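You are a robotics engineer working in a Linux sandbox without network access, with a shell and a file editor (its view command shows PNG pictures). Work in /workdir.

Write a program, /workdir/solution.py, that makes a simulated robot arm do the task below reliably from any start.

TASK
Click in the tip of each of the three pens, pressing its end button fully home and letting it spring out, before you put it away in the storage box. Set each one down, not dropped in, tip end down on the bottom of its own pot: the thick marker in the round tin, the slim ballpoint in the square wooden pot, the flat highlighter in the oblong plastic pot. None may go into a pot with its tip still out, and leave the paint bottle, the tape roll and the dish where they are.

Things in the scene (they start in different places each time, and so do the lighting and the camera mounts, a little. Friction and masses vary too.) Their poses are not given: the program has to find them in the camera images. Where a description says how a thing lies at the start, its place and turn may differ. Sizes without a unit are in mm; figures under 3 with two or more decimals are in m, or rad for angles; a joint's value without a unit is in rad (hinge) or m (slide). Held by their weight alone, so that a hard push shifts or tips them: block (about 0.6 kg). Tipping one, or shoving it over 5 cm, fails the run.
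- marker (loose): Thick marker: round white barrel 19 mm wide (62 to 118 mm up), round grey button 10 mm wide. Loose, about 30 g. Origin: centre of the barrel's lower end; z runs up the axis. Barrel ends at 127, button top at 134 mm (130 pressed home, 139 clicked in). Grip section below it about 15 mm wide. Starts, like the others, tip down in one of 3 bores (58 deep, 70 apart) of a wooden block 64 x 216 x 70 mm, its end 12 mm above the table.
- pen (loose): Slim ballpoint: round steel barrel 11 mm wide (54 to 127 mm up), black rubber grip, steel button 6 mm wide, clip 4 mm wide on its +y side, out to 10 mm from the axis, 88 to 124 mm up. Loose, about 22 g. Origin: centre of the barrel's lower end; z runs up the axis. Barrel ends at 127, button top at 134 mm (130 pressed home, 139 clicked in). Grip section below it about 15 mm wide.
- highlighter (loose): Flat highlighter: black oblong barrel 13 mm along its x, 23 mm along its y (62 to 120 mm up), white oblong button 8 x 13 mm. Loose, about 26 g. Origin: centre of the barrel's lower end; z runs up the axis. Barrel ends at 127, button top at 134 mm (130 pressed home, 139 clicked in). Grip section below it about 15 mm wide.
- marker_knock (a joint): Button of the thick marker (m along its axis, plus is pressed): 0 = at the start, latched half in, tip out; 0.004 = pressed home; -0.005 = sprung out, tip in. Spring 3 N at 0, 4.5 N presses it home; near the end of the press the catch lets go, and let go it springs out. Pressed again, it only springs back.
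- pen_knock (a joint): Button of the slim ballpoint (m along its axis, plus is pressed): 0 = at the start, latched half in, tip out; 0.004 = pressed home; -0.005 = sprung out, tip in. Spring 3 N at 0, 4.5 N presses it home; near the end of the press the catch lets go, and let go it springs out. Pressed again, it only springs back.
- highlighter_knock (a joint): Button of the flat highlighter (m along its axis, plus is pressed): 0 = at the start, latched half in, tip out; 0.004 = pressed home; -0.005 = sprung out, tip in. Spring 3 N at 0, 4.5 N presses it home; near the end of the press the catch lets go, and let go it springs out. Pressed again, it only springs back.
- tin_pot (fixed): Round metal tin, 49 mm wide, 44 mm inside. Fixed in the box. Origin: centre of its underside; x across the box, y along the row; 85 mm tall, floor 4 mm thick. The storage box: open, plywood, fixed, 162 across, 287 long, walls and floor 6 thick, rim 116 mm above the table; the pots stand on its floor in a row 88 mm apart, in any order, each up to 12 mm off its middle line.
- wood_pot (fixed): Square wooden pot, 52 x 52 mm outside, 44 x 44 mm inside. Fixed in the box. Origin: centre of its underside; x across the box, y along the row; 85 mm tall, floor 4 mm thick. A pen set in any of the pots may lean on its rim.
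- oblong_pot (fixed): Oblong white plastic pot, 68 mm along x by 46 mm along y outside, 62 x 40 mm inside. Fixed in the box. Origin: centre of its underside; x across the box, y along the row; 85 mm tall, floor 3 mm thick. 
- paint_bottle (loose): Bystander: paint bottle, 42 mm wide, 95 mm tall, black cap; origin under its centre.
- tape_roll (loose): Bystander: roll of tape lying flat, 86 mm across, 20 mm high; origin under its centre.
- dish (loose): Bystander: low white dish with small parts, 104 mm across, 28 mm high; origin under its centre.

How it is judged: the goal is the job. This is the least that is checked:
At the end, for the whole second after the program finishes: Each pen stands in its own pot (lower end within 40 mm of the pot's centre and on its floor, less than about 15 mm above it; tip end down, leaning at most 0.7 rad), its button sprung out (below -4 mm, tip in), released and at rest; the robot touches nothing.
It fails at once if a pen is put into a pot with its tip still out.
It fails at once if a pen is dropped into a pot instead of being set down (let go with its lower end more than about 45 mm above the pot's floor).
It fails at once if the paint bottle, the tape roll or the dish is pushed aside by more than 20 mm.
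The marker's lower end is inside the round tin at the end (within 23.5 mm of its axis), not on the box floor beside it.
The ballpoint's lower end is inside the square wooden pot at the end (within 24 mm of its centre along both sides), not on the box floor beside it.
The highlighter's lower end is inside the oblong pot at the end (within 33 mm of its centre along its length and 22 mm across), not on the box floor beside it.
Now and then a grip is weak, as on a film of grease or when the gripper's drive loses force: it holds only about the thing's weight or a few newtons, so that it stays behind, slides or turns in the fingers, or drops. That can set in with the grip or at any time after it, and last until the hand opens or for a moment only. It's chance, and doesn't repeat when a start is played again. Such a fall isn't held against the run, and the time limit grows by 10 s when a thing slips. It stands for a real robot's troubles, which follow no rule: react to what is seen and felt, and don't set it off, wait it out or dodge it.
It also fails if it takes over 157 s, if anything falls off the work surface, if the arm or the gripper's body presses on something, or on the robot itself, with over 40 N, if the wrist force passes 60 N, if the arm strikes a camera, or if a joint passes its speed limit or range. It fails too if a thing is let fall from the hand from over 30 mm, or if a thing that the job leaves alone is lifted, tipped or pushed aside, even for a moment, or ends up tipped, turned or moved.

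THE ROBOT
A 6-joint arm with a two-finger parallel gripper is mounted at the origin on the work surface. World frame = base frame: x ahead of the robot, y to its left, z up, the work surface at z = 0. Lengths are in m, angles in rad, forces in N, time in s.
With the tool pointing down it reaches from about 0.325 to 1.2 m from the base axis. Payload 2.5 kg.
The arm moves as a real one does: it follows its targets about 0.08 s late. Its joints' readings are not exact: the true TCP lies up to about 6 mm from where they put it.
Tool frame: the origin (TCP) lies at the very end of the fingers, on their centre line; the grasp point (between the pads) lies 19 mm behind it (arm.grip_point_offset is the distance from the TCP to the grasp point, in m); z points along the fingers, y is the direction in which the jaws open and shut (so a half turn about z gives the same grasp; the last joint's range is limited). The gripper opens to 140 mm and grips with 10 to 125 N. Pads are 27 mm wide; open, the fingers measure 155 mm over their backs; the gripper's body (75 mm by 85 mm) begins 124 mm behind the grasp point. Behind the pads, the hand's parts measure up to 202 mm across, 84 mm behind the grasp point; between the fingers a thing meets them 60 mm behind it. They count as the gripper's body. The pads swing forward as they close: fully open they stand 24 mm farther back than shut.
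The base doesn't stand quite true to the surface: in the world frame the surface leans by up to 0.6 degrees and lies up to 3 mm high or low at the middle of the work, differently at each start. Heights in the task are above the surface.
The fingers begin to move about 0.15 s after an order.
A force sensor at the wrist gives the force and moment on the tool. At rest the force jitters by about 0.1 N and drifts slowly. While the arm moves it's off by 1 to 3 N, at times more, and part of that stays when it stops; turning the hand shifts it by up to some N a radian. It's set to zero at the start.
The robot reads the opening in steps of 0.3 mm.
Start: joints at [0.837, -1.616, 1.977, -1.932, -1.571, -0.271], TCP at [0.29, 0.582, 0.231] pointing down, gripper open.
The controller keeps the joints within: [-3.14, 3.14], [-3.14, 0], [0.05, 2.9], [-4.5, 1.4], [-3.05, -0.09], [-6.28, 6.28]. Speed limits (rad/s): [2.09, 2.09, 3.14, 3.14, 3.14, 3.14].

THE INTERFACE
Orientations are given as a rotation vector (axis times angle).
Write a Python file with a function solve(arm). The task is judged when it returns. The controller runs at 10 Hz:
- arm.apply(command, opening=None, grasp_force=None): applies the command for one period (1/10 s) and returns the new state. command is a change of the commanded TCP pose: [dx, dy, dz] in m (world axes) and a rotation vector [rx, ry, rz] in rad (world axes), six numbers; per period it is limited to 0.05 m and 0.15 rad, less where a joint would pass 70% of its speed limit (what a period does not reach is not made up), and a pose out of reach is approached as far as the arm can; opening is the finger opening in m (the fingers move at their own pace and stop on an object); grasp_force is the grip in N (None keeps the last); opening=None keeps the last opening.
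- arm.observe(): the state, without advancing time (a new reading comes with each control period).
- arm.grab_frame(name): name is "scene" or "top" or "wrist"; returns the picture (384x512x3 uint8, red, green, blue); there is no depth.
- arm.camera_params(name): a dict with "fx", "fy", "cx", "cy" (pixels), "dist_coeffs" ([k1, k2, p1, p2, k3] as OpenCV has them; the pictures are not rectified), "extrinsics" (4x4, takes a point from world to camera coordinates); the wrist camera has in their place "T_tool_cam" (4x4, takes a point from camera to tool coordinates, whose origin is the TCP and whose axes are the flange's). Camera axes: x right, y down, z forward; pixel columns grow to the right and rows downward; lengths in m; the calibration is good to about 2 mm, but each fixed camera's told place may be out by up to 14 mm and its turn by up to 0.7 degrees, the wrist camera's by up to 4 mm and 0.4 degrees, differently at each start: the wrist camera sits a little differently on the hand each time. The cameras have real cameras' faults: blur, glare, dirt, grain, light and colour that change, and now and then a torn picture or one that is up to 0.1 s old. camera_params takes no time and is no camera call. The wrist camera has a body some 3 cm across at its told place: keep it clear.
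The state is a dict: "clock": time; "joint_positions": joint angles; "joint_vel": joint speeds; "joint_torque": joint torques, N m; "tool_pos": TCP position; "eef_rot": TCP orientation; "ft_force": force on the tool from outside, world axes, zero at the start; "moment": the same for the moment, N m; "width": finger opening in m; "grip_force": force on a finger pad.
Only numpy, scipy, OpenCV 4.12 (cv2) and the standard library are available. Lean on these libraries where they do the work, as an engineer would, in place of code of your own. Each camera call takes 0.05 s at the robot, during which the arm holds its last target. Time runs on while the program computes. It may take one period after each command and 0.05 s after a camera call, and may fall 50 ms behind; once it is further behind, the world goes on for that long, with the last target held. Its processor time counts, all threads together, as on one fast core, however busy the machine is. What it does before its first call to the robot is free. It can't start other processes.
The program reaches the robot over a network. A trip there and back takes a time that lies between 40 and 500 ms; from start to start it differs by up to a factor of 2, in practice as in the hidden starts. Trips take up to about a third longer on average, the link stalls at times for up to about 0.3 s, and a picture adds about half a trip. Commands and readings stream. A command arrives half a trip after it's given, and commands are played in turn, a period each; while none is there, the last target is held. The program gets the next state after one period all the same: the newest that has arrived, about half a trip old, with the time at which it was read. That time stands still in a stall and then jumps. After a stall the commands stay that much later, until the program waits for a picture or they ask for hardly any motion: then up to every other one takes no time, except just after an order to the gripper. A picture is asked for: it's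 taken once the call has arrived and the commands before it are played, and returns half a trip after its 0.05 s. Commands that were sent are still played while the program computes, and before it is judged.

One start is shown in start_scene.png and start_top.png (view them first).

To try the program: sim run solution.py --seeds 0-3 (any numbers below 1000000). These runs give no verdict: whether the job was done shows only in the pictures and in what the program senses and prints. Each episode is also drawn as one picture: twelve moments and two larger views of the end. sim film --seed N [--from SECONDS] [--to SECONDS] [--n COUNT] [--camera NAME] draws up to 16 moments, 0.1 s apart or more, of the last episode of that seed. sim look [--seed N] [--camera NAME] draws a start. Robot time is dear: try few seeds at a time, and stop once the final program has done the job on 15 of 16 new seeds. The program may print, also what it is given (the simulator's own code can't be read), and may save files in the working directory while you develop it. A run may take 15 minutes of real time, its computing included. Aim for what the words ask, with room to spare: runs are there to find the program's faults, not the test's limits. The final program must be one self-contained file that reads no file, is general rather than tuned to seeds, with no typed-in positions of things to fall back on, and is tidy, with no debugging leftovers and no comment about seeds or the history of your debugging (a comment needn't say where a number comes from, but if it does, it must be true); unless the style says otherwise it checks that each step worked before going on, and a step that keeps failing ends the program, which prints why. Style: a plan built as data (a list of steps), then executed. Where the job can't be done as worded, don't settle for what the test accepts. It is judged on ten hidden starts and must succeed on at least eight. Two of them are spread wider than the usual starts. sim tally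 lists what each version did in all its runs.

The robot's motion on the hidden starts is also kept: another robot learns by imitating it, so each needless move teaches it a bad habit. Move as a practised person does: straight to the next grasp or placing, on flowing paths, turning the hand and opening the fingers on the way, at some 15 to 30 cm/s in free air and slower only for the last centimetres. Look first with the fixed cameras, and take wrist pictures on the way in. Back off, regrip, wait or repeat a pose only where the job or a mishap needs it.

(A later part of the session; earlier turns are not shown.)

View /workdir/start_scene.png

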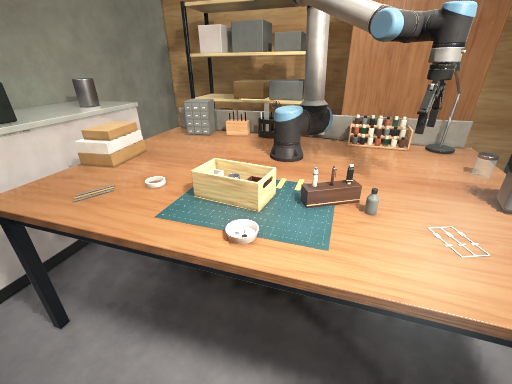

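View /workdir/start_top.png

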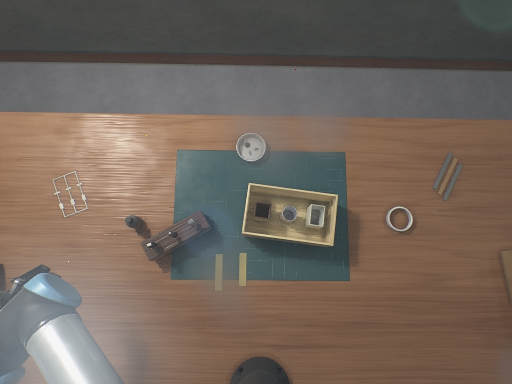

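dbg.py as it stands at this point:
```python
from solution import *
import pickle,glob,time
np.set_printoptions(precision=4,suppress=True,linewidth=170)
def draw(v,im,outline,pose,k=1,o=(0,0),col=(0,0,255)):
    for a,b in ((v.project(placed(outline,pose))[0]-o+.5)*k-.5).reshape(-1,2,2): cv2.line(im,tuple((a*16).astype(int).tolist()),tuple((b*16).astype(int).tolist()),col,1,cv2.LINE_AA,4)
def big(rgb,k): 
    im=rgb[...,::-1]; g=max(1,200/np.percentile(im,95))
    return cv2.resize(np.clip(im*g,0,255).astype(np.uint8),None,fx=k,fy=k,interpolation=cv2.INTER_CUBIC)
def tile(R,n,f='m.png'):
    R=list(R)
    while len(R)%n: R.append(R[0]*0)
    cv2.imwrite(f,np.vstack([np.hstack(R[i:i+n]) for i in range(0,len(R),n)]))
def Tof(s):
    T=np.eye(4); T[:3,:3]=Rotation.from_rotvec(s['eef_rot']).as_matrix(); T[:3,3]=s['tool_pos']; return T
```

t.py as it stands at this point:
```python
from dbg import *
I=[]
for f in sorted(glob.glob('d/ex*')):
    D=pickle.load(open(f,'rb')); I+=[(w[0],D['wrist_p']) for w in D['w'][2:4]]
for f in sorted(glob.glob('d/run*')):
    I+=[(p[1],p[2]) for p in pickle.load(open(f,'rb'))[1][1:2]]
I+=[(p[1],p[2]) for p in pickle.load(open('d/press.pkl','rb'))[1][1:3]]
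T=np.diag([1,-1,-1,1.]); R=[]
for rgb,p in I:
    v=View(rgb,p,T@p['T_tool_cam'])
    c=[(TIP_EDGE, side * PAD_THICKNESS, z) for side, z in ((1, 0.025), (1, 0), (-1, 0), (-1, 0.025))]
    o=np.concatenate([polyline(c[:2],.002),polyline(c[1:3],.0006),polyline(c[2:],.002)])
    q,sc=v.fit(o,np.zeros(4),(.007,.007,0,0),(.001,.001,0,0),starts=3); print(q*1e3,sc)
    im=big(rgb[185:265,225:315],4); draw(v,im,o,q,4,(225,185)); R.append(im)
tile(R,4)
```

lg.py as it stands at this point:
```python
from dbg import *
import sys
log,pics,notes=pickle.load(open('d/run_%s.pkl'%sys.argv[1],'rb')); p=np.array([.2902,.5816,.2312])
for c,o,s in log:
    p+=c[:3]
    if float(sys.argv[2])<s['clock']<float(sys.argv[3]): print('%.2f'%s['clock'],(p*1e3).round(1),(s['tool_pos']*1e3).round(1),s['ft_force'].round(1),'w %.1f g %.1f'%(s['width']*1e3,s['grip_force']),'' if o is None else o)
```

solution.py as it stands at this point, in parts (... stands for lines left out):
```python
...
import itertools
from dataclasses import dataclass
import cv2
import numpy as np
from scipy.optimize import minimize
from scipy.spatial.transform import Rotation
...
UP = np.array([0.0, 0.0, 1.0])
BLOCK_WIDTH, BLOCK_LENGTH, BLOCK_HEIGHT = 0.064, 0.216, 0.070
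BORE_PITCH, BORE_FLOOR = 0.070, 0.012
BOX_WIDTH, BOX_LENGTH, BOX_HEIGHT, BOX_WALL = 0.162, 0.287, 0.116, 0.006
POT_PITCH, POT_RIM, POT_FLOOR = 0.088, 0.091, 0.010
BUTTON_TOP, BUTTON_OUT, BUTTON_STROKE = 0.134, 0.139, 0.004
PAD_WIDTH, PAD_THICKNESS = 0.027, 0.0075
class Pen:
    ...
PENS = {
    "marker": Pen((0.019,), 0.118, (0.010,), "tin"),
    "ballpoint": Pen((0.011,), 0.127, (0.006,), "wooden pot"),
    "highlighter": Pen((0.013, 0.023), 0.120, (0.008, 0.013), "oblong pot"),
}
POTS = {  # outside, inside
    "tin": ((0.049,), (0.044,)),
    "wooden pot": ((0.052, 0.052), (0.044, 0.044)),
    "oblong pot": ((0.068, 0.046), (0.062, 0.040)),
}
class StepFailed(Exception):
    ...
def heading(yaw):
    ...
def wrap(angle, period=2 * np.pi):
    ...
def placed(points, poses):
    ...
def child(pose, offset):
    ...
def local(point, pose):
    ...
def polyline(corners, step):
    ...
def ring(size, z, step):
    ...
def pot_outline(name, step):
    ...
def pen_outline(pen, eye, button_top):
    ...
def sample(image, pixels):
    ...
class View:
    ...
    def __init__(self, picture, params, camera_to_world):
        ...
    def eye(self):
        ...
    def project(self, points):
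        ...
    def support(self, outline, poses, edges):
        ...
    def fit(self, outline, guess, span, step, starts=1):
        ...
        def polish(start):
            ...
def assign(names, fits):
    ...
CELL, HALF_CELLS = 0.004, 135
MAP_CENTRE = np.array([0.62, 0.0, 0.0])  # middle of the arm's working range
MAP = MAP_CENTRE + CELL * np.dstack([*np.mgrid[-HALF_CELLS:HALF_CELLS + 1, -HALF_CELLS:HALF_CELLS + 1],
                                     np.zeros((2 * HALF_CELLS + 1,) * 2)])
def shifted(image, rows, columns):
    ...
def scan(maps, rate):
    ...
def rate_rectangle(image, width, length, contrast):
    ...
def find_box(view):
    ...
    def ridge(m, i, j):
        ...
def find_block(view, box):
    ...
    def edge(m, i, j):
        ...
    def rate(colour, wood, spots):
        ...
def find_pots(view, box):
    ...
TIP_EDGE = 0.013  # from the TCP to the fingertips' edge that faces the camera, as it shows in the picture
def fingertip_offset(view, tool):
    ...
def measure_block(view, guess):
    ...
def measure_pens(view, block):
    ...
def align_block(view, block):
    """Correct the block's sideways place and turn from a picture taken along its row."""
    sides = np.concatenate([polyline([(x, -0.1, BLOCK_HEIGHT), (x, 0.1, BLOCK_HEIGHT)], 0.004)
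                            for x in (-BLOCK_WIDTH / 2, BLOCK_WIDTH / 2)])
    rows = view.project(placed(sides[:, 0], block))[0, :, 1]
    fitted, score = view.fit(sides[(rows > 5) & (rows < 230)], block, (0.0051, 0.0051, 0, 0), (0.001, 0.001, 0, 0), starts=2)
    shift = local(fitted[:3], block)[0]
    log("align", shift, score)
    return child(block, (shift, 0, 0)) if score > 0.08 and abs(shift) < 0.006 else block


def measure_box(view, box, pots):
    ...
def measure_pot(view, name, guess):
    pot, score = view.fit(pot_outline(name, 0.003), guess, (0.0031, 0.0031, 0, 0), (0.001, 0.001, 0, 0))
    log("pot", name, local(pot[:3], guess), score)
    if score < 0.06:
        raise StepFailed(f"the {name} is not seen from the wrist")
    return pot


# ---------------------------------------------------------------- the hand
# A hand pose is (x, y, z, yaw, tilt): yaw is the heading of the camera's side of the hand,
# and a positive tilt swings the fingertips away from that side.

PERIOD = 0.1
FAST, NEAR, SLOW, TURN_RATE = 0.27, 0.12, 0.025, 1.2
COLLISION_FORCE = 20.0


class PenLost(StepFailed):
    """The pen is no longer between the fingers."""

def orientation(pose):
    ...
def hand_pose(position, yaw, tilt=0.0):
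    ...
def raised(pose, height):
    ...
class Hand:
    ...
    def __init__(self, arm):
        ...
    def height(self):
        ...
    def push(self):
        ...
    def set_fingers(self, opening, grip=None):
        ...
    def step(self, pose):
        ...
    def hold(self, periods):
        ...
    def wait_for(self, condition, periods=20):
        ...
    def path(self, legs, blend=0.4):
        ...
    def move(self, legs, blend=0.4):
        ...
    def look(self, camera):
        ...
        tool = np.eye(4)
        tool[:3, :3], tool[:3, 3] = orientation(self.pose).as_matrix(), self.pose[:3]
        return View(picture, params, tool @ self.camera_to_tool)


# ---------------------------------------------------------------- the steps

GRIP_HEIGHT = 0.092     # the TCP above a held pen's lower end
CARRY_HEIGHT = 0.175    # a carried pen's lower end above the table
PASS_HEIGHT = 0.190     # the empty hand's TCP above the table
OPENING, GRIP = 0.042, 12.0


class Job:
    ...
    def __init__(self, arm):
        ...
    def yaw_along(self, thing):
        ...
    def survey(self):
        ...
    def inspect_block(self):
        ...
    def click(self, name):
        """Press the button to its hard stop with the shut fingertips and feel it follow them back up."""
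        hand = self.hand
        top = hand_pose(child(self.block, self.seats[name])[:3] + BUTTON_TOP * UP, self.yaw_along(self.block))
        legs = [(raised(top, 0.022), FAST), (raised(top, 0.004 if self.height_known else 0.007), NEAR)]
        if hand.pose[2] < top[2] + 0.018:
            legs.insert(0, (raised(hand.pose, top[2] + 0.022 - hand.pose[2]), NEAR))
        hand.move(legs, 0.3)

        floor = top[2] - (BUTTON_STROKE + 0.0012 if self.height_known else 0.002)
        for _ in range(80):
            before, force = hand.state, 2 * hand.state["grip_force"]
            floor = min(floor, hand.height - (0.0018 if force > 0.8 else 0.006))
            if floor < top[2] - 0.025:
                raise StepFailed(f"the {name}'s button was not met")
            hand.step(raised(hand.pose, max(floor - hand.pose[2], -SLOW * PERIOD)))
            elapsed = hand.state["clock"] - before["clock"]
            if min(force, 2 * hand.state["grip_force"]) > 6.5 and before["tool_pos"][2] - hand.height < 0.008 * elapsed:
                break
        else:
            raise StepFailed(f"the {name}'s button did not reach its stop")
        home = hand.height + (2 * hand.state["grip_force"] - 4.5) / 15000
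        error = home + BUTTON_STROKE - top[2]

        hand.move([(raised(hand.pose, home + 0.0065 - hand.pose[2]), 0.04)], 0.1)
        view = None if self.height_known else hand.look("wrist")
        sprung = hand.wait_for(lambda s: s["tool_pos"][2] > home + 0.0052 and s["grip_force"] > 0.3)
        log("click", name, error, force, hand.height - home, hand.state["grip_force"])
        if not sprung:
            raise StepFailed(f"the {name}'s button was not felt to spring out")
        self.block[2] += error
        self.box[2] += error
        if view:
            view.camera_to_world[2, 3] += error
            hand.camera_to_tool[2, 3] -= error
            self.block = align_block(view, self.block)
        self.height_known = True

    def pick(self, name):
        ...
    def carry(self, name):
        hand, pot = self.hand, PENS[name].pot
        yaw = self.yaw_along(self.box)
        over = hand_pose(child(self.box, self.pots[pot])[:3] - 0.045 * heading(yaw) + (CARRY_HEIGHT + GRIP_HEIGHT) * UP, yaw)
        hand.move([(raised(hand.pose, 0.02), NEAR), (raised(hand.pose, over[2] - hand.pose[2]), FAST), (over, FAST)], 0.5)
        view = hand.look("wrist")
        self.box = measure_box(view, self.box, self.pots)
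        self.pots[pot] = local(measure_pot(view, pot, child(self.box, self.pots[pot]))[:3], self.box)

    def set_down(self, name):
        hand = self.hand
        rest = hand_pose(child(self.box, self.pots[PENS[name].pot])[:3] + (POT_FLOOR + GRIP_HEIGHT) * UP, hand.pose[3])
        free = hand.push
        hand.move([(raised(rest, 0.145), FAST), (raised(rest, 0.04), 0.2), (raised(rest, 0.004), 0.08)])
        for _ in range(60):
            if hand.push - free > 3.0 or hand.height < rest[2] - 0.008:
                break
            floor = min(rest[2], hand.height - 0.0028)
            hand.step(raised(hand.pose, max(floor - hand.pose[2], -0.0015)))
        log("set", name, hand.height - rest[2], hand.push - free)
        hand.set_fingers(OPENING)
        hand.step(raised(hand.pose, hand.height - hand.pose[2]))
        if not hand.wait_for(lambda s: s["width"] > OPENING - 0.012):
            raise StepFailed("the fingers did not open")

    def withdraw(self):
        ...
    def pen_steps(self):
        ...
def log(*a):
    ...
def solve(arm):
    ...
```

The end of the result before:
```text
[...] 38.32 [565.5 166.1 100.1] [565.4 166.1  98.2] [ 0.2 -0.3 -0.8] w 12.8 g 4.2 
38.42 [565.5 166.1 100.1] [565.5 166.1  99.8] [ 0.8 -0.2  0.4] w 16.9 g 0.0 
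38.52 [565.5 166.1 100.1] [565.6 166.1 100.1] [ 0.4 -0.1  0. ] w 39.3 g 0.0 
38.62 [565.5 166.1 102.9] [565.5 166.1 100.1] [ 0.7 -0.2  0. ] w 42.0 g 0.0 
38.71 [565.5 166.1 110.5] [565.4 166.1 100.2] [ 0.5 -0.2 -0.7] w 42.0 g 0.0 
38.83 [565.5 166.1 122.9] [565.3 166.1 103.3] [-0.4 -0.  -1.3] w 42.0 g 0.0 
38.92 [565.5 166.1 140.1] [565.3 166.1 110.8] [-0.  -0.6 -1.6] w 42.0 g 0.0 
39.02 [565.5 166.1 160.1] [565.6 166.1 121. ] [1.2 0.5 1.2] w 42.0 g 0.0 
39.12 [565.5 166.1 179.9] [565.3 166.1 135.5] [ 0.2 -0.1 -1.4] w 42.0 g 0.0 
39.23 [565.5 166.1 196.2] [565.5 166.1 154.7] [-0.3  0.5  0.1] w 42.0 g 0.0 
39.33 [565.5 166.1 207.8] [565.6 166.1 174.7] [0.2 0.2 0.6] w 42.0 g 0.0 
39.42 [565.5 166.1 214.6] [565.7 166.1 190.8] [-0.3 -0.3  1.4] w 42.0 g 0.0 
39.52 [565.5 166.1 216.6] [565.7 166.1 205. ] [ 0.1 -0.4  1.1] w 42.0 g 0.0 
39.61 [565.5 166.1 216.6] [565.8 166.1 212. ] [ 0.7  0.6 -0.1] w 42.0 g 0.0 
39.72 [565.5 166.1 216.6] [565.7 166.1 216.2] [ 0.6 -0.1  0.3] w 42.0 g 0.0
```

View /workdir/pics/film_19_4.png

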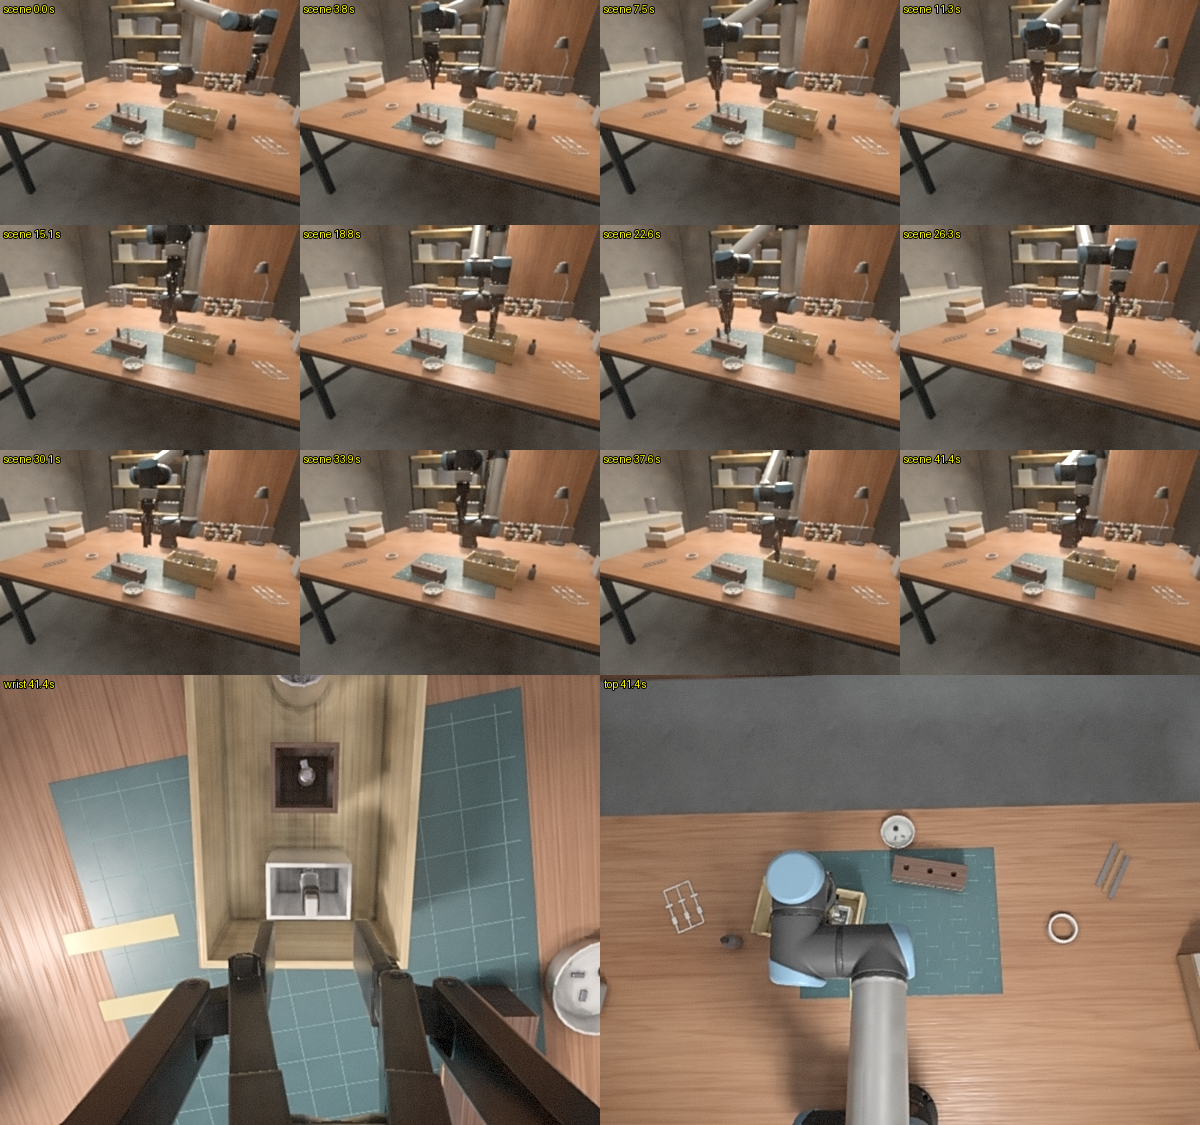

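```bash
cd /workdir; cat solution.py > probe.py; cat >> probe.py <<'E'
def solve(arm):
    j=Job(arm); j.survey(); j.inspect_block(); h=j.hand
    for st,name in j.pen_steps()[:3]:
        try: st(name)
        except StepFailed as e:
            log('FAIL',name); z=h.pose[2]; p0=h.pose.copy()
            h.move([(raised(h.pose,.02),NEAR),(raised(h.pose,.02)-np.r_[.02*heading(h.pose[3]),0,0],NEAR)]); h.look('wrist'); h.move([(raised(p0,.02),NEAR),(raised(p0,.005),NEAR)])
            for i in range(40):
                h.step(raised(h.pose,max(-.0007,h.height-.0025-h.pose[2])))
                if h.state['grip_force']>4.5: break
            h.move([(raised(p0,.005),.01)],.1); h.hold(4); log('END'); break
E
cat rec.py >> probe.py;  sim run probe.py --seeds 2-3 | grep -E "click|FAIL|END|key|Err"
```

```text
    8.0 click ballpoint -0.0022 12.4565 0.0067 1.2151
    10.3 click marker 0.0006 11.4239 0.0063 1.2008
    12.6 click highlighter 0.0003 11.8916 0.0068 1.1934
    key 0.0366
    5.8 click ballpoint -0.0028 16.7627 0.0067 1.2035
    8.0 click highlighter -0.0003 7.9355 0.0062 1.2232
    10.1 click marker -0.0002 16.7281 0.0062 1.2327
    key -0.0119
```

```bash
cd /workdir; sim run probe.py --seeds 6-9 | grep -E "click|FAIL|END|key|Err|align|Fail"
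```

```text
    6.9 click ballpoint 0.0048 16.6759 0.0067 1.1355
    6.9 align -0.0007 0.1834
    9.3 click marker -0.0007 11.2358 0.0066 1.1946
    11.4 click highlighter 0.0 11.7863 0.0062 1.2231
    key -0.0160
    6.1 click ballpoint 0.0 7.2311 0.0067 1.2092
    6.1 align 0.0005 0.2097
    8.1 click highlighter 0.0007 11.2702 0.0067 1.0708
    10.4 click marker -0.0019 11.5459 0.0067 1.1947
    key 0.0067
    7.9 click ballpoint -0.0019 8.2531 0.0067 1.2199
    7.9 align 0.0001 0.2074
    10.0 click marker -0.0001 16.1417 0.0066 1.2015
    12.4 click highlighter -0.0002 8.1659 0.0059 1.2477
    key -0.0056
    5.8 click highlighter 0.0014 13.5419 0.0067 1.1247
    5.8 align -0.0008 0.1835
    7.8 click marker 0.0004 9.3413 0.0068 1.1044
    10.1 click ballpoint -0.001 6.843 0.0067 1.1925
    key 0.0174
```

```bash
cd /workdir; cat > t.py <<'E'
from dbg import *
for f in sorted(glob.glob('d/run*')):
    log,pics,notes=pickle.load(open(f,'rb')); t0=0
    for t,_,a in notes:
        if a[0]=='click':
            S=[s for c,o,s in log if t0+.6<s['clock']<=t and s['grip_force']>.2]; t0=t
            zm=min(s['tool_pos'][2] for s in S)
            print(f[6:12],a[1][:4],' '.join('%.1f:%.0f'%((s['tool_pos'][2]-zm)*1e3,2*s['grip_force']) for s in S))
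E
python3 t.py
cat solution.py > probe.py; cat >> probe.py <<'E'
def solve(arm):
    global SLOW
    SLOW=.045
    j=Job(arm); j.survey(); j.inspect_block(); h=j.hand
    for st,name in j.pen_steps()[:3]:
        try: st(name)
        except StepFailed as e:
            log('FAIL',name); z=h.pose[2]; p0=h.pose.copy()
            h.move([(raised(h.pose,.02),NEAR),(raised(h.pose,.02)-np.r_[.02*heading(h.pose[3]),0,0],NEAR)]); h.look('wrist'); h.move([(raised(p0,.02),NEAR),(raised(p0,.005),NEAR)])
            for i in range(40):
                h.step(raised(h.pose,max(-.0007,h.height-.0025-h.pose[2])))
                if h.state['grip_force']>4.5: break
            h.move([(raised(p0,.005),.01)],.1); h.hold(4); log('END'); break
E
sed -i 's/else 0.006))/else 0.0075))/' probe.py
cat rec.py >> probe.py;  sim run probe.py --seeds 2-3 | grep -E "click|FAIL|END|key|Err"
```

```text
-0.005 ball 4.5:3 3.1:3 1.6:13 0.9:4 0.8:5 0.3:8 0.1:11 0.0:13 0.0:12 0.7:4 4.3:3 6.8:2
-0.005 mark 3.7:3 1.6:11 0.7:16 0.1:10 0.1:9 0.0:10 1.2:4 4.9:3 7.0:2
-0.005 high 4.8:3 2.9:6 1.3:15 1.0:4 0.4:8 0.3:9 0.2:11 0.0:16 0.7:4 3.4:3 6.5:2
-0.011 ball 3.6:3 1.8:10 0.7:17 0.1:10 0.0:10 0.0:11 1.4:3 4.6:2 7.0:2
-0.011 high 3.7:3 1.8:13 1.0:4 0.3:8 0.3:8 0.2:12 0.0:15 0.8:4 3.7:3 6.8:2
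-0.011 mark 4.1:3 1.9:10 0.9:17 0.2:7 0.1:9 0.0:11 1.2:4 4.5:3 6.5:2
-0.016 ball 5.1:2 2.9:7 1.3:17 0.5:21 0.0:16 0.2:11 1.7:3 5.5:3 7.9:2 8.4:2
-0.016 mark 4.2:3 2.3:8 1.3:13 0.8:4 0.6:6 0.3:11 0.1:14 0.0:16 0.3:9 1.4:4 5.1:3 7.4:2
-0.016 high 3.4:4 1.7:4 0.2:12 0.2:10 0.1:12 0.0:13 1.1:4 4.4:3 6.8:2
0.0013 high 3.6:3 2.6:4 1.4:8 0.0:14 0.0:13 0.8:4 3.7:3 7.9:2
0.0013 ball 4.7:3 2.5:4 1.3:4 1.0:6 0.9:8 0.4:15 0.1:19 0.0:19 1.0:2
0.0053 high 4.6:1 2.9:5 1.1:16 0.1:9 0.0:9 2.7:3
0.0056 mark 3.3:3 1.3:7 0.7:11 0.1:4 0.0:6 0.5:4 3.4:3 6.6:2
0.0056 high 4.0:3 2.4:5 1.3:4 0.7:4 0.7:6 0.3:8 0.0:13 0.0:13 0.0:13 0.8:4 4.3:3 7.0:2
0.0056 ball 4.9:3 3.2:5 1.6:13 1.1:4 0.7:4 0.4:8 0.2:11 0.0:13 0.0:13 0.8:4 4.4:3 7.0:2
0.0067 ball 4.1:3 2.8:7 1.3:14 0.6:6 0.5:7 0.2:12 0.0:14 0.4:8 1.8:3 5.5:3 7.5:2
0.0067 high 3.2:3 1.3:11 0.7:15 0.0:5 0.3:4 2.4:3 6.2:2 8.0:2
0.0067 mark 2.9:6 1.6:14 0.7:4 0.1:12 0.1:12 0.0:15 0.2:9 1.5:3 5.2:3 7.3:2
0.0174 high 3.0:3 1.4:7 0.3:14 0.3:13 0.2:14 0.0:4 1.5:3 5.4:3 7.5:2
0.0174 mark 2.7:3 0.7:9 0.0:13 0.0:12 0.0:4 2.2:3 5.5:2 7.4:2
0.0174 ball 4.0:3 2.1:8 1.1:8 1.0:6 0.8:7 0.2:10 0.0:10 0.2:6 2.0:3 5.5:3 7.2:2
0.0212 high 3.8:3 1.8:13 0.9:4 0.2:11 0.2:11 0.2:11 0.0:15 0.8:4 3.6:3 6.9:2
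0.0212 mark 4.1:3 2.3:8 1.2:15 0.6:4 0.3:7 0.2:9 0.1:12 0.0:13 1.0:4 4.3:3 6.8:2
0.0212 ball 4.5:3 2.2:4 0.5:6 0.4:7 0.4:8 0.1:12 0.0:13 0.9:4 3.2:3 7.4:2
0.0366 ball 4.3:3 2.8:5 0.8:12 0.2:8 0.1:9 0.0:10 0.7:4 2.9:3 6.1:3
0.0366 mark 4.6:3 2.4:4 0.6:11 0.0:14 0.0:13 0.0:13 0.0:13 0.6:4 4.3:3 7.0:2
0.0366 high 4.7:3 2.7:6 1.2:17 0.2:12 0.2:11 0.2:11 0.0:16 0.3:8 2.4:3 5.3:3 7.5:2
    8.0 click ballpoint -0.0024 9.5618 0.0067 1.2211
    11.9 click marker 0.0005 17.8685 0.0065 0.0
    11.9 FAIL marker
    19.0 END
    key 0.0366
    5.7 click ballpoint -0.0027 23.9856 0.0067 1.2155
    7.6 click highlighter -0.0002 18.2251 0.0067 1.2024
    9.6 click marker -0.0002 9.9638 0.0066 1.2047
    key -0.0119
```

```bash
cd /workdir; python3 lg.py 0.0366 8.7 19 | awk 'NR<16 || $1>13.8'; python3 - <<'E'
from dbg import *
log,pics,notes=pickle.load(open('d/run_0.0366.pkl','rb'))
tile([big(p[1][60:260,180:360],4) for p in pics[2:]],2)
E
```

View /workdir/m.png

```text
8.75 [ 450.6 -310.2  154.7] [ 439.8 -339.6  165.8] [ 0.9 -0.3 -0.6] w 0.0 g 0.0 
8.85 [ 450.8 -309.8  150. ] [ 446.1 -322.8  162.7] [-0.   0.4  0.6] w 0.0 g 0.0 
8.95 [ 450.8 -309.8  148.8] [ 449.7 -312.8  157.3] [-0.1  0.6 -0.4] w 0.0 g 0.0 
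9.04 [ 450.8 -309.8  144.3] [ 450.7 -309.9  152.4] [-0.   0.1 -0. ] w 0.0 g 0.0 
9.14 [ 450.8 -309.8  139.8] [ 450.7 -309.6  149.3] [ 0.1 -0.5 -0.4] w 0.0 g 0.0 
9.25 [ 450.8 -309.8  139.6] [ 450.9 -309.8  146.2] [ 0.3 -0.  -0.1] w 0.0 g 0.0 
9.34 [ 450.8 -309.8  138.7] [ 451.1 -310.1  142.5] [ 0.2  0.2 14.4] w 0.0 g 7.2 
9.44 [ 450.8 -309.8  138.7] [ 451.6 -310.9  141.2] [ 1.4 -1.4  6. ] w 0.0 g 1.9 
9.55 [ 450.8 -309.8  138.7] [ 451.6 -310.8  140.4] [ 0.1 -0.5 17.9] w 0.0 g 8.9 
9.62 [ 450.8 -309.8  138.6] [ 451.7 -311.   140.3] [-0.  -0.5 18.5] w 0.0 g 9.2 
9.73 [ 450.8 -309.8  140.6] [ 451.7 -311.   140.3] [-0.1 -0.5 18. ] w 0.0 g 8.9 
9.84 [ 450.8 -309.8  144.6] [ 451.7 -311.   140.4] [ 0.  -0.6 17.9] w 0.0 g 8.8 
9.94 [ 450.8 -309.8  147.8] [ 451.3 -310.5  141. ] [-0.1 -0.6  4.8] w 0.0 g 2.5 
10.03 [ 450.8 -309.8  147.8] [ 450.8 -309.8  142.4] [-0.3  0.4 -0.1] w 0.0 g 0.0 
10.14 [ 450.8 -309.8  147.8] [ 450.8 -309.8  146. ] [ 0.2 -0.2 -0.5] w 0.0 g 0.0 
13.87 [ 450.8 -309.8  154.2] [ 448.4 -316.3  163.2] [-0.  -0.3 -0.4] w 0.0 g 0.0 
13.96 [ 450.8 -309.8  152.8] [ 449.7 -312.6  159.9] [-0.   0.3  0. ] w 0.0 g 0.0 
14.05 [ 450.8 -309.8  157.4] [ 450.5 -310.4  156.6] [0.3 0.2 0. ] w 0.0 g 0.0 
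14.15 [ 450.8 -309.8  156.7] [ 450.7 -309.7  153.8] [ 0.4 -0.  -0. ] w 0.0 g 0.0 
14.27 [ 450.8 -309.8  156. ] [ 450.6 -309.5  154.8] [-0.1  0.1 -0.7] w 0.0 g 0.0 
14.36 [ 450.8 -309.8  155.3] [ 450.9 -309.9  157.1] [ 0.1 -0.2  0.6] w 0.0 g 0.0 
14.46 [ 450.8 -309.8  154.6] [ 450.8 -309.8  156.5] [ 0.1  0.2 -0.1] w 0.0 g 0.0 
14.57 [ 450.8 -309.8  154. ] [ 450.8 -309.8  155.7] [0.  0.1 0.1] w 0.0 g 0.0 
14.67 [ 450.8 -309.8  153.3] [ 450.8 -309.8  155. ] [0.4 0.3 0.2] w 0.0 g 0.0 
14.76 [ 450.8 -309.8  152.6] [ 450.8 -309.8  154.3] [ 0.1 -0.  -0.1] w 0.0 g 0.0 
14.87 [ 450.8 -309.8  151.9] [ 450.8 -309.8  153.6] [ 0.1 -0.1 -0.1] w 0.0 g 0.0 
14.97 [ 450.8 -309.8  151.2] [ 450.8 -309.8  152.9] [-0.1 -0.   0.1] w 0.0 g 0.0 
15.06 [ 450.8 -309.8  150.5] [ 450.8 -309.8  152.3] [-0.1  0.1  0.1] w 0.0 g 0.0 
15.16 [ 450.8 -309.8  149.8] [ 450.8 -309.8  151.6] [-0.4  0.2  0. ] w 0.0 g 0.0 
15.25 [ 450.8 -309.8  149.1] [ 450.8 -309.8  151. ] [-0.2  0.1 -0.1] w 0.0 g 0.0 
15.36 [ 450.8 -309.8  148.5] [ 450.8 -309.8  150.2] [-0.1  0.3  0.2] w 0.0 g 0.0 
15.46 [ 450.8 -309.8  147.8] [ 450.8 -309.8  149.5] [0.1 0.1 0.3] w 0.0 g 0.0 
15.57 [ 450.8 -309.8  147.1] [ 450.8 -309.8  148.8] [-0.1  0.3  0.5] w 0.0 g 0.0 
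15.65 [ 450.8 -309.8  146.4] [ 450.8 -309.8  148.2] [-0.   0.2  0.2] w 0.0 g 0.0 
15.76 [ 450.8 -309.8  145.7] [ 450.8 -309.8  147.5] [-0.1  0.2  0.2] w 0.0 g 0.0 
15.87 [ 450.8 -309.8  145. ] [ 450.8 -309.8  146.7] [-0.2  0.3  0.2] w 0.0 g 0.0 
15.97 [ 450.8 -309.8  144.3] [ 450.8 -309.8  146.1] [ 0.1 -0.   0.3] w 0.0 g 0.0 
16.06 [ 450.8 -309.8  143.6] [ 450.8 -309.8  145.4] [-0.1  0.1  0.5] w 0.0 g 0.0 
16.17 [ 450.8 -309.8  142.9] [ 450.8 -309.8  144.7] [-0.1 -0.1  0.2] w 0.0 g 0.0 
16.27 [ 450.8 -309.8  142.2] [ 450.8 -309.8  144. ] [ 0.3 -0.2  0. ] w 0.0 g 0.0 
16.37 [ 450.8 -309.8  141.5] [ 450.8 -309.8  143.3] [ 0.2 -0.2  0.1] w 0.0 g 0.0 
16.47 [ 450.8 -309.8  140.8] [ 450.8 -309.8  142.6] [ 0.2 -0.3 -0.1] w 0.0 g 0.0 
16.57 [ 450.8 -309.8  140.1] [ 450.8 -309.8  141.9] [ 0.3 -0.2  0.1] w 0.0 g 0.0 
16.67 [ 450.8 -309.8  139.4] [ 450.8 -309.8  141.2] [0.  0.1 1.2] w 0.0 g 0.9 
16.77 [ 450.8 -309.8  138.7] [ 451.  -310.1  140.9] [ 0.  -0.4  7.3] w 0.0 g 3.6 
16.79 [ 450.8 -309.8  138.4] [ 451.1 -310.2  140.9] [ 0.1 -0.4  8.4] w 0.0 g 4.3 
16.96 [ 450.8 -309.8  138.3] [ 451.5 -310.8  140.4] [ 0.2 -0.4 16.7] w 0.0 g 8.4 
17.06 [ 450.8 -309.8  138.8] [ 451.7 -311.   140.3] [ 0.3 -0.5 17.7] w 0.0 g 8.9 
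17.17 [ 450.8 -309.8  139.8] [ 451.8 -311.1  140.2] [ 0.1 -0.6 19.8] w 0.0 g 10.1 
17.26 [ 450.8 -309.8  140.8] [ 451.7 -311.1  140.3] [ 0.2 -0.4 16.5] w 0.0 g 8.4 
17.37 [ 450.8 -309.8  141.8] [ 451.4 -310.6  140.7] [0.  0.  9.3] w 0.0 g 4.7 
17.46 [ 450.8 -309.8  142.8] [ 451.2 -310.3  141. ] [ 0.1 -0.1  3.5] w 0.0 g 2.0 
17.56 [ 450.8 -309.8  143.8] [ 450.8 -309.9  141.5] [ 0.1 -0.1 -0.3] w 0.0 g 0.0 
17.67 [ 450.8 -309.8  144.8] [ 450.8 -309.8  142.5] [-0.  -0.2 -0.3] w 0.0 g 0.0 
17.74 [ 450.8 -309.8  145.8] [ 450.8 -309.8  143.2] [ 0.1 -0.4 -0.3] w 0.0 g 0.0 
17.87 [ 450.8 -309.8  146.8] [ 450.8 -309.8  144.4] [-0.  -0.1 -0. ] w 0.0 g 0.0 
17.97 [ 450.8 -309.8  147.8] [ 450.8 -309.8  145.4] [ 0.1 -0.2 -0.2] w 0.0 g 0.0 
18.04 [ 450.8 -309.8  148.8] [ 450.8 -309.8  146.2] [ 0.  -0.5  0. ] w 0.0 g 0.0 
18.15 [ 450.8 -309.8  149.8] [ 450.8 -309.8  147.3] [ 0.2 -0.1 -0.2] w 0.0 g 0.0 
18.25 [ 450.8 -309.8  150.8] [ 450.8 -309.8  148.3] [0.3 0.2 0.4] w 0.0 g 0.0 
18.37 [ 450.8 -309.8  151.8] [ 450.8 -309.8  149.4] [0.  0.1 0.4] w 0.0 g 0.0 
18.47 [ 450.8 -309.8  152.7] [ 450.8 -309.8  150.4] [-0.1  0.2  0.3] w 0.0 g 0.0 
18.57 [ 450.8 -309.8  152.8] [ 450.8 -309.8  151.3] [ 0.   0.3 -0.3] w 0.0 g 0.0 
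18.67 [ 450.8 -309.8  152.8] [ 450.8 -309.8  152.3] [ 0.2 -0.2 -0.1] w 0.0 g 0.0 
18.76 [ 450.8 -309.8  152.8] [ 450.8 -309.8  152.8] [-0.1  0.  -0. ] w 0.0 g 0.0 
18.87 [ 450.8 -309.8  152.8] [ 450.8 -309.8  152.8] [ 0.1  0.  -0.1] w 0.0 g 0.0 
18.96 [ 450.8 -309.8  152.8] [ 450.8 -309.8  152.8] [ 0.1  0.1 -0.1] w 0.0 g 0.0
```

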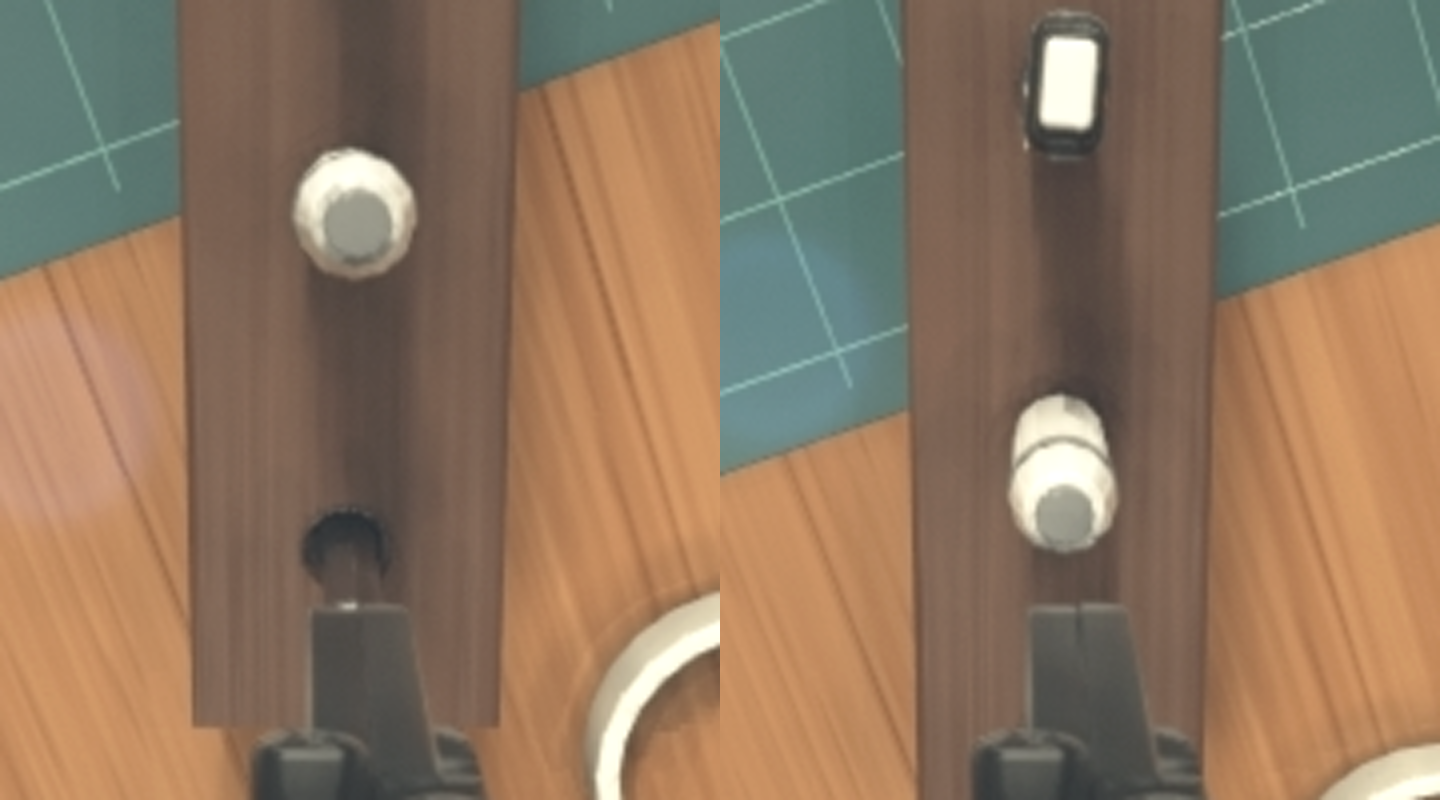

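```bash
cd /workdir; python3 - <<'E'
s=open('p2.py').read()
a=s.index("        legs = [(raised(top, 0.022)"); b=s.index("        hand.move([(raised(hand.pose, home + 0.0065")
s=s[:a]+'''        legs = [(raised(top, 0.020), FAST), (raised(top, 0.001 if self.height_known else 0.005), NEAR)]
        if hand.pose[2] < top[2] + 0.016:
            legs.insert(0, (raised(hand.pose, top[2] + 0.020 - hand.pose[2]), NEAR))
        hand.move(legs, 0.3)

        floor = top[2] - BUTTON_STROKE
        peak = []
        for _ in range(100):
            force = 2 * hand.state["grip_force"]
            peak.append(round(force))
            if force > 8.5:
                break
            floor = min(floor, hand.height - (0.002 if force > 0.8 else 0.0058))
            if floor < top[2] - 0.02:
                raise StepFailed(f"the {name}'s button was not met")
            hand.step(raised(hand.pose, max(floor - hand.pose[2], -PRESS * PERIOD)))
        else:
            raise StepFailed(f"the {name}'s button did not reach its stop")
        home = hand.height + (force - 4.5) / 15000
        error = home + BUTTON_STROKE - top[2]

'''+s[b:]
s=s.replace('log("click", name, error, force, hand.height - home, hand.state["grip_force"])','log("click", name, error, force, hand.height - home, hand.state["grip_force"], [p for p in peak if p])')
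s=s.replace("FAST, NEAR, SLOW, TURN_RATE = 0.27, 0.12, 0.025, 1.2","FAST, NEAR, PRESS, TURN_RATE = 0.27, 0.12, 0.005, 1.2")
s=s.replace(" - 0.045 * heading(yaw) + (CARRY"," + (CARRY")
s=s.replace("GRIP_HEIGHT = 0.092","GRIP_HEIGHT = 0.095")
s=s.replace("hand.height < rest[2] - 0.008","hand.height < rest[2] - 0.005")
s=s.replace("(0.0031, 0.0031, 0, 0), (0.001, 0.001, 0, 0))","(0.0051, 0.0051, 0, 0), (0.001, 0.001, 0, 0), starts=2)")
open('p2.py','w').write(s)
E
cat >> rec.py <<'E'
    w=[(round(float(s['clock']),1),round(float(s['grip_force']),1),round(s['width']*1e3,1)) for c,o,s in r.log if .006<s['width']<.021 and s['grip_force']<9]
    if len(w)>3: print('WEAK',w[:3],w[-1],len(w))
E
cat p1.py p2.py > solution.py; cat solution.py rec.py > dev.py; sim run dev.py --seeds 10-15 | grep -vE "survey|pens \[|drawn"
```

```text
seed 10: ran (43.22 s, 0.72 s of it while the program computed)
  peaks (forces smoothed over 0.04 s; joint_speed as a share of its limit): {'wrist_N': 31.92, 'joint_speed': 0.34}
  printed:
    4.5 tip [-0.0014  0.0027  0.    ] 0.1713
    4.6 block [ 0.559  -0.1717  0.0022 -0.4943] [ 0.0063 -0.0073  0.0022  0.0293] 0.1998
    4.7 pens {'marker': array([ 0.0004, -0.0004,  0.    ]), 'ballpoint': array([0.0006, 0.07  , 0.    ]), 'highlighter': array([-0.0003, -0.0694, -0.1312])} 0.1579 0.0901
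    8.7 click highlighter 0.0014 11.0725 0.0067 1.2047 [1, 3, 3, 3, 3, 5, 7, 6, 8, 4, 8, 11]
    8.7 align -0.0011 0.2144
    11.5 click marker 0.0001 8.7354 0.0066 1.1987 [2, 3, 3, 4, 4, 4, 5, 7, 8, 5, 9]
    14.5 click ballpoint -0.0 10.4868 0.0062 1.2268 [2, 3, 3, 3, 4, 5, 6, 3, 4, 4, 6, 8, 10]
    16.0 pick ballpoint 0.0101 15.1263 [-0.1544 -0.3361 -1.8107]
    18.8 box [0.5011 0.2282 0.0051 0.1918] [ 0.0024 -0.0003  0.0015 -0.0177] 0.1579
    18.8 pot wooden pot [-0.0016 -0.      0.    ] 0.1514
    20.6 set ballpoint 0.0032 18.2769
    23.8 pick marker 0.018 13.3133 [ 0.3467  0.2274 -4.0916]
    27.4 box [0.4997 0.2283 0.0088 0.1995] [-0.0014  0.0001  0.0037  0.0077] 0.1252
    27.4 pot tin [-0.0016  0.0008  0.    ] 0.1867
    30.0 set marker -0.003 11.5069
    34.2 pick highlighter 0.0123 16.2698 [-0.0557 -0.4302 -2.5244]
    37.7 box [0.5001 0.2285 0.0053 0.1901] [ 0.0003  0.0002 -0.0035 -0.0094] 0.1612
    37.7 pot oblong pot [-0.0033 -0.0009  0.    ] 0.1684
    39.9 set highlighter -0.0011 10.8765
    key 0.0583
    WEAK [(1.3, 0.0, 11.5), (15.9, 0.0, 15.6), (17.5, 1.9, 10.9)] (20.9, 5.5, 10.6) 4
seed 11: ran (45.69 s, 0.69 s of it while the program computed)
  peaks (forces smoothed over 0.04 s; joint_speed as a share of its limit): {'wrist_N': 20.89, 'joint_speed': 0.39}
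  printed:
    4.7 tip [-0.0033 -0.002   0.    ] 0.2941
    4.8 block [ 0.4225 -0.2714 -0.0029 -0.1339] [ 0.0112 -0.0077 -0.0029 -0.0292] 0.1881
    4.8 pens {'marker': array([-0.001 ,  0.0706,  0.    ]), 'ballpoint': array([-0.0011,  0.0008,  0.    ]), 'highlighter': array([-0.0012, -0.0695,  0.1849])} 0.1822 0.1719
    7.9 click highlighter 0.0045 9.2833 0.0067 1.0604 [2, 3, 3, 4, 4, 5, 7, 9]
    7.9 align 0.0015 0.1862
    11.1 click ballpoint -0.0014 9.8436 0.0065 1.1511 [2, 3, 3, 4, 4, 6, 3, 6, 8, 10]
    13.7 click marker 0.0007 10.0078 0.0063 1.0588 [1, 2, 3, 3, 4, 4, 6, 7, 10]
    15.3 pick marker 0.018 14.1482 [-0.6638 -0.4176 -2.1463]
    19.0 box [ 0.5316  0.2513  0.0035 -0.235 ] [ 0.0112  0.0047  0.0026 -0.0255] 0.1413
    19.0 pot tin [-0.0031 -0.0002  0.    ] 0.1979
    21.4 set marker -0.0029 3.7396
    25.8 pick ballpoint 0.0101 15.1623 [ 0.5248 -0.003  -2.3559]
    29.6 box [ 0.5327  0.251   0.0032 -0.2368] [ 0.0011 -0.0004 -0.0003 -0.0018] 0.1503
    29.6 pot wooden pot [-0.0033  0.0003  0.    ] 0.1439
    32.0 set ballpoint -0.0032 6.5149
    36.4 pick highlighter 0.0123 16.1869 [ 0.1703 -0.1969 -1.5595]
    40.0 box [ 0.5337  0.2503  0.0031 -0.2407] [ 0.001  -0.0007 -0.     -0.0039] 0.1727
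    40.0 pot oblong pot [-0.0015  0.0002  0.    ] 0.2084
    42.5 set highlighter -0.0046 7.794
    key 0.0282
    WEAK [(1.3, 0.0, 9.3), (32.3, 3.2, 10.9), (36.3, 0.1, 15.6)] (42.8, 0.0, 16.4) 4
seed 12: ran (42.94 s, 0.88 s of it while the program computed)
  peaks (forces smoothed over 0.04 s; joint_speed as a share of its limit): {'wrist_N': 24.09, 'joint_speed': 0.41}
  printed:
    3.1 tip [-0.0002  0.0002  0.    ] 0.2629
    3.3 block [0.563  0.1844 0.0063 0.1332] [ 0.0026 -0.0127  0.0063 -0.0238] 0.2228
    3.3 pens {'marker': array([-0.001 , -0.0005,  0.    ]), 'ballpoint': array([-0.0017, -0.0706,  0.    ]), 'highlighter': array([-0.0014,  0.0689,  0.1532])} 0.2523 0.2233
    8.2 click highlighter -0.0038 8.876 0.0067 1.213 [2, 3, 3, 3, 4, 4, 6, 4, 4, 4, 6, 9]
    8.2 align -0.0008 0.2697
    11.0 click marker 0.0004 12.4181 0.0067 1.1934 [2, 3, 3, 3, 4, 5, 5, 4, 5, 7, 6, 12]
    13.8 click ballpoint 0.0002 9.7884 0.0063 1.2262 [2, 3, 3, 3, 3, 5, 7, 4, 4, 6, 8, 10]
    15.3 pick ballpoint 0.0101 15.029 [ 0.3486 -0.3254  0.6029]
    18.7 box [ 0.4946 -0.2329  0.0043 -0.2483] [ 0.0057 -0.0007  0.0013 -0.0388] 0.1943
    18.7 pot wooden pot [-0.0006 -0.      0.    ] 0.1729
    20.7 set ballpoint 0.0001 7.1343
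    24.6 pick marker 0.018 14.1304 [ 0.2757 -0.6305 -1.1346]
    27.9 box [ 0.4934 -0.2325  0.0031 -0.246 ] [-0.0012  0.0004 -0.0012  0.0022] 0.1924
    27.9 pot tin [-0.003  0.     0.   ] 0.1947
    30.0 set marker 0.0011 13.9153
    34.0 pick highlighter 0.0123 16.2442 [ 0.371  -0.6248 -1.6832]
    37.3 box [ 0.4924 -0.2324  0.0043 -0.2455] [-0.0011  0.0001  0.0012  0.0005] 0.2107
    37.3 pot oblong pot [-0.0053  0.0001  0.    ] 0.2695
    39.6 set highlighter -0.0012 9.0551
    key 0.0243
seed 13: ran (14.71 s, 0.47 s of it while the program computed)
  peaks (forces smoothed over 0.04 s; joint_speed as a share of its limit): {'wrist_N': 15.38, 'joint_speed': 0.4}
  printed:
    2.8 tip [-0.0008 -0.0028  0.    ] 0.279
    3.0 block [0.5535 0.3089 0.0091 0.3423] [-0.0101 -0.0165  0.0091 -0.0242] 0.1662
    3.0 pens {'marker': array([-0.0016, -0.069 ,  0.    ]), 'ballpoint': array([ 0.0003, -0.0001,  0.    ]), 'highlighter': array([-0.0018,  0.0693, -0.0829])} 0.1783 0.0852
    8.2 click highlighter -0.0046 9.3646 0.0067 1.2091 [2, 3, 3, 4, 4, 5, 5, 4, 4, 5, 6, 9]
    8.2 align -0.0028 0.1802
    13.2 click ballpoint -0.0006 10.1949 0.0065 0.0 [1, 3, 3, 3, 3, 4, 6, 4, 4, 4, 6, 8, 10]
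    Traceback (most recent call last):
      File "/workdir/dev.py", line 603, in solve
        try: _solve(r)
             ~~~~~~^^^
      File "/workdir/dev.py", line 585, in solve
        step(*args)
        ~~~~^^^^^^^
      File "/workdir/dev.py", line 507, in click
        raise StepFailed(f"the {name}'s button was not felt to spring out")
    program.StepFailed: the ballpoint's button was not felt to spring out
    
    key 0.0407
seed 14: ran (44.34 s, 0.75 s of it while the program computed)
  peaks (forces smoothed over 0.04 s; joint_speed as a share of its limit): {'wrist_N': 25.2, 'joint_speed': 0.41}
  printed:
    3.1 tip [-0.0027 -0.0013  0.    ] 0.2153
    3.3 block [0.6176 0.2325 0.0049 0.6441] [ 0.0043 -0.0148  0.0049  0.0158] 0.1806
    3.3 pens {'marker': array([-0.0011,  0.0688,  0.    ]), 'ballpoint': array([ 0.0001, -0.0012,  0.    ]), 'highlighter': array([-0.0017, -0.0696, -0.0165])} 0.2229 0.2422
    7.8 click marker -0.0017 9.8559 0.0067 1.054 [1, 3, 3, 3, 4, 4, 6, 8, 10]
    7.8 align -0.0018 0.1992
    10.9 click ballpoint -0.0012 9.1327 0.0059 1.2507 [1, 3, 3, 3, 4, 6, 7, 4, 6, 8, 7, 9]
    13.4 click highlighter 0.0016 8.6755 0.0063 1.0196 [1, 3, 3, 3, 4, 3, 5, 7, 8, 9]
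    14.9 pick highlighter 0.0123 16.2494 [-0.0916  0.5971 -1.4983]
    18.3 box [ 0.5148 -0.2977  0.0028  0.1078] [-0.0065  0.0024 -0.001   0.0031] 0.199
    18.3 pot oblong pot [ 0.0001 -0.0001  0.    ] 0.2314
    20.6 set highlighter -0.0004 11.6801
    24.7 pick ballpoint 0.0101 15.0976 [ 0.082   0.5702 -1.1449]
    28.5 box [ 0.5158 -0.298   0.0032  0.1152] [ 0.001  -0.0003  0.0004  0.0074] 0.1722
    28.5 pot wooden pot [-0.0007 -0.0001  0.    ] 0.1517
    30.5 set ballpoint 0.0012 16.266
    34.9 pick marker 0.018 14.0689 [ 0.6176 -0.2835 -2.2256]
    39.2 box [ 0.5165 -0.2973  0.0049  0.114 ] [ 0.0007  0.0007  0.0017 -0.0012] 0.1668
    39.2 pot tin [-0.0018 -0.0009  0.    ] 0.1749
    41.2 set marker 0.0009 12.6569
    key 0.0317
    WEAK [(1.4, 0.0, 19.7), (13.8, 0.0, 20.2), (21.0, 0.0, 16.4)] (30.9, 0.0, 19.9) 5
seed 15: ran (44.77 s, 0.68 s of it while the program computed)
  peaks (forces smoothed over 0.04 s; joint_speed as a share of its limit): {'wrist_N': 23.56, 'joint_speed': 0.4}
  printed:
    4.6 tip [-0.0014  0.0036  0.    ] 0.2077
    4.7 block [ 0.6383 -0.1915  0.0014  0.0943] [-0.0009 -0.0085  0.0014 -0.0104] 0.2206
    4.7 pens {'marker': array([-0.0007, -0.0017,  0.    ]), 'ballpoint': array([-0.0005, -0.0708,  0.    ]), 'highlighter': array([ 0.0002,  0.0694, -0.1199])} 0.1917 0.1996
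    9.5 click ballpoint -0.001 9.4335 0.0067 1.0442 [2, 3, 3, 4, 3, 6, 8, 9]
    9.5 align 0.0005 0.2266
    12.7 click marker -0.0013 10.4808 0.0058 1.2477 [1, 1, 3, 3, 4, 4, 6, 6, 5, 7, 6, 8, 10]
    15.6 click highlighter 0.0004 9.0771 0.0059 1.2482 [1, 3, 3, 3, 4, 3, 6, 8, 4, 4, 7, 8, 9]
    17.1 pick highlighter 0.0123 16.2236 [ 0.0897 -0.9767 -2.2563]
    20.2 box [ 0.6326  0.2534  0.0049 -0.112 ] [ 0.0027  0.0028  0.0055 -0.0073] 0.1564
    20.2 pot oblong pot [-0.0006  0.0001  0.    ] 0.1841
    22.6 set highlighter -0.0036 12.9416
    26.3 pick marker 0.018 14.2647 [ 0.236   0.6672 -2.1808]
    29.4 box [ 0.634   0.2533  0.0045 -0.1136] [ 0.0013 -0.0002 -0.0004 -0.0015] 0.1689
    29.4 pot tin [-0.0035 -0.0002  0.    ] 0.2057
    31.8 set marker -0.0028 11.8453
    35.6 pick ballpoint 0.0101 15.0411 [-0.4132 -0.4576 -0.7193]
    39.6 box [ 0.6319  0.2537  0.0046 -0.1093] [-0.0021  0.0004  0.0001  0.0043] 0.1395
    39.6 pot wooden pot [0.0013 0.0001 0.    ] 0.1823
    41.7 set ballpoint -0.0007 9.5516
    key 0.0268
    WEAK [(1.3, 0.0, 7.4), (16.0, 0.0, 18.3), (22.9, 0.0, 16.4)] (42.0, 0.0, 19.9) 4
6 run
```

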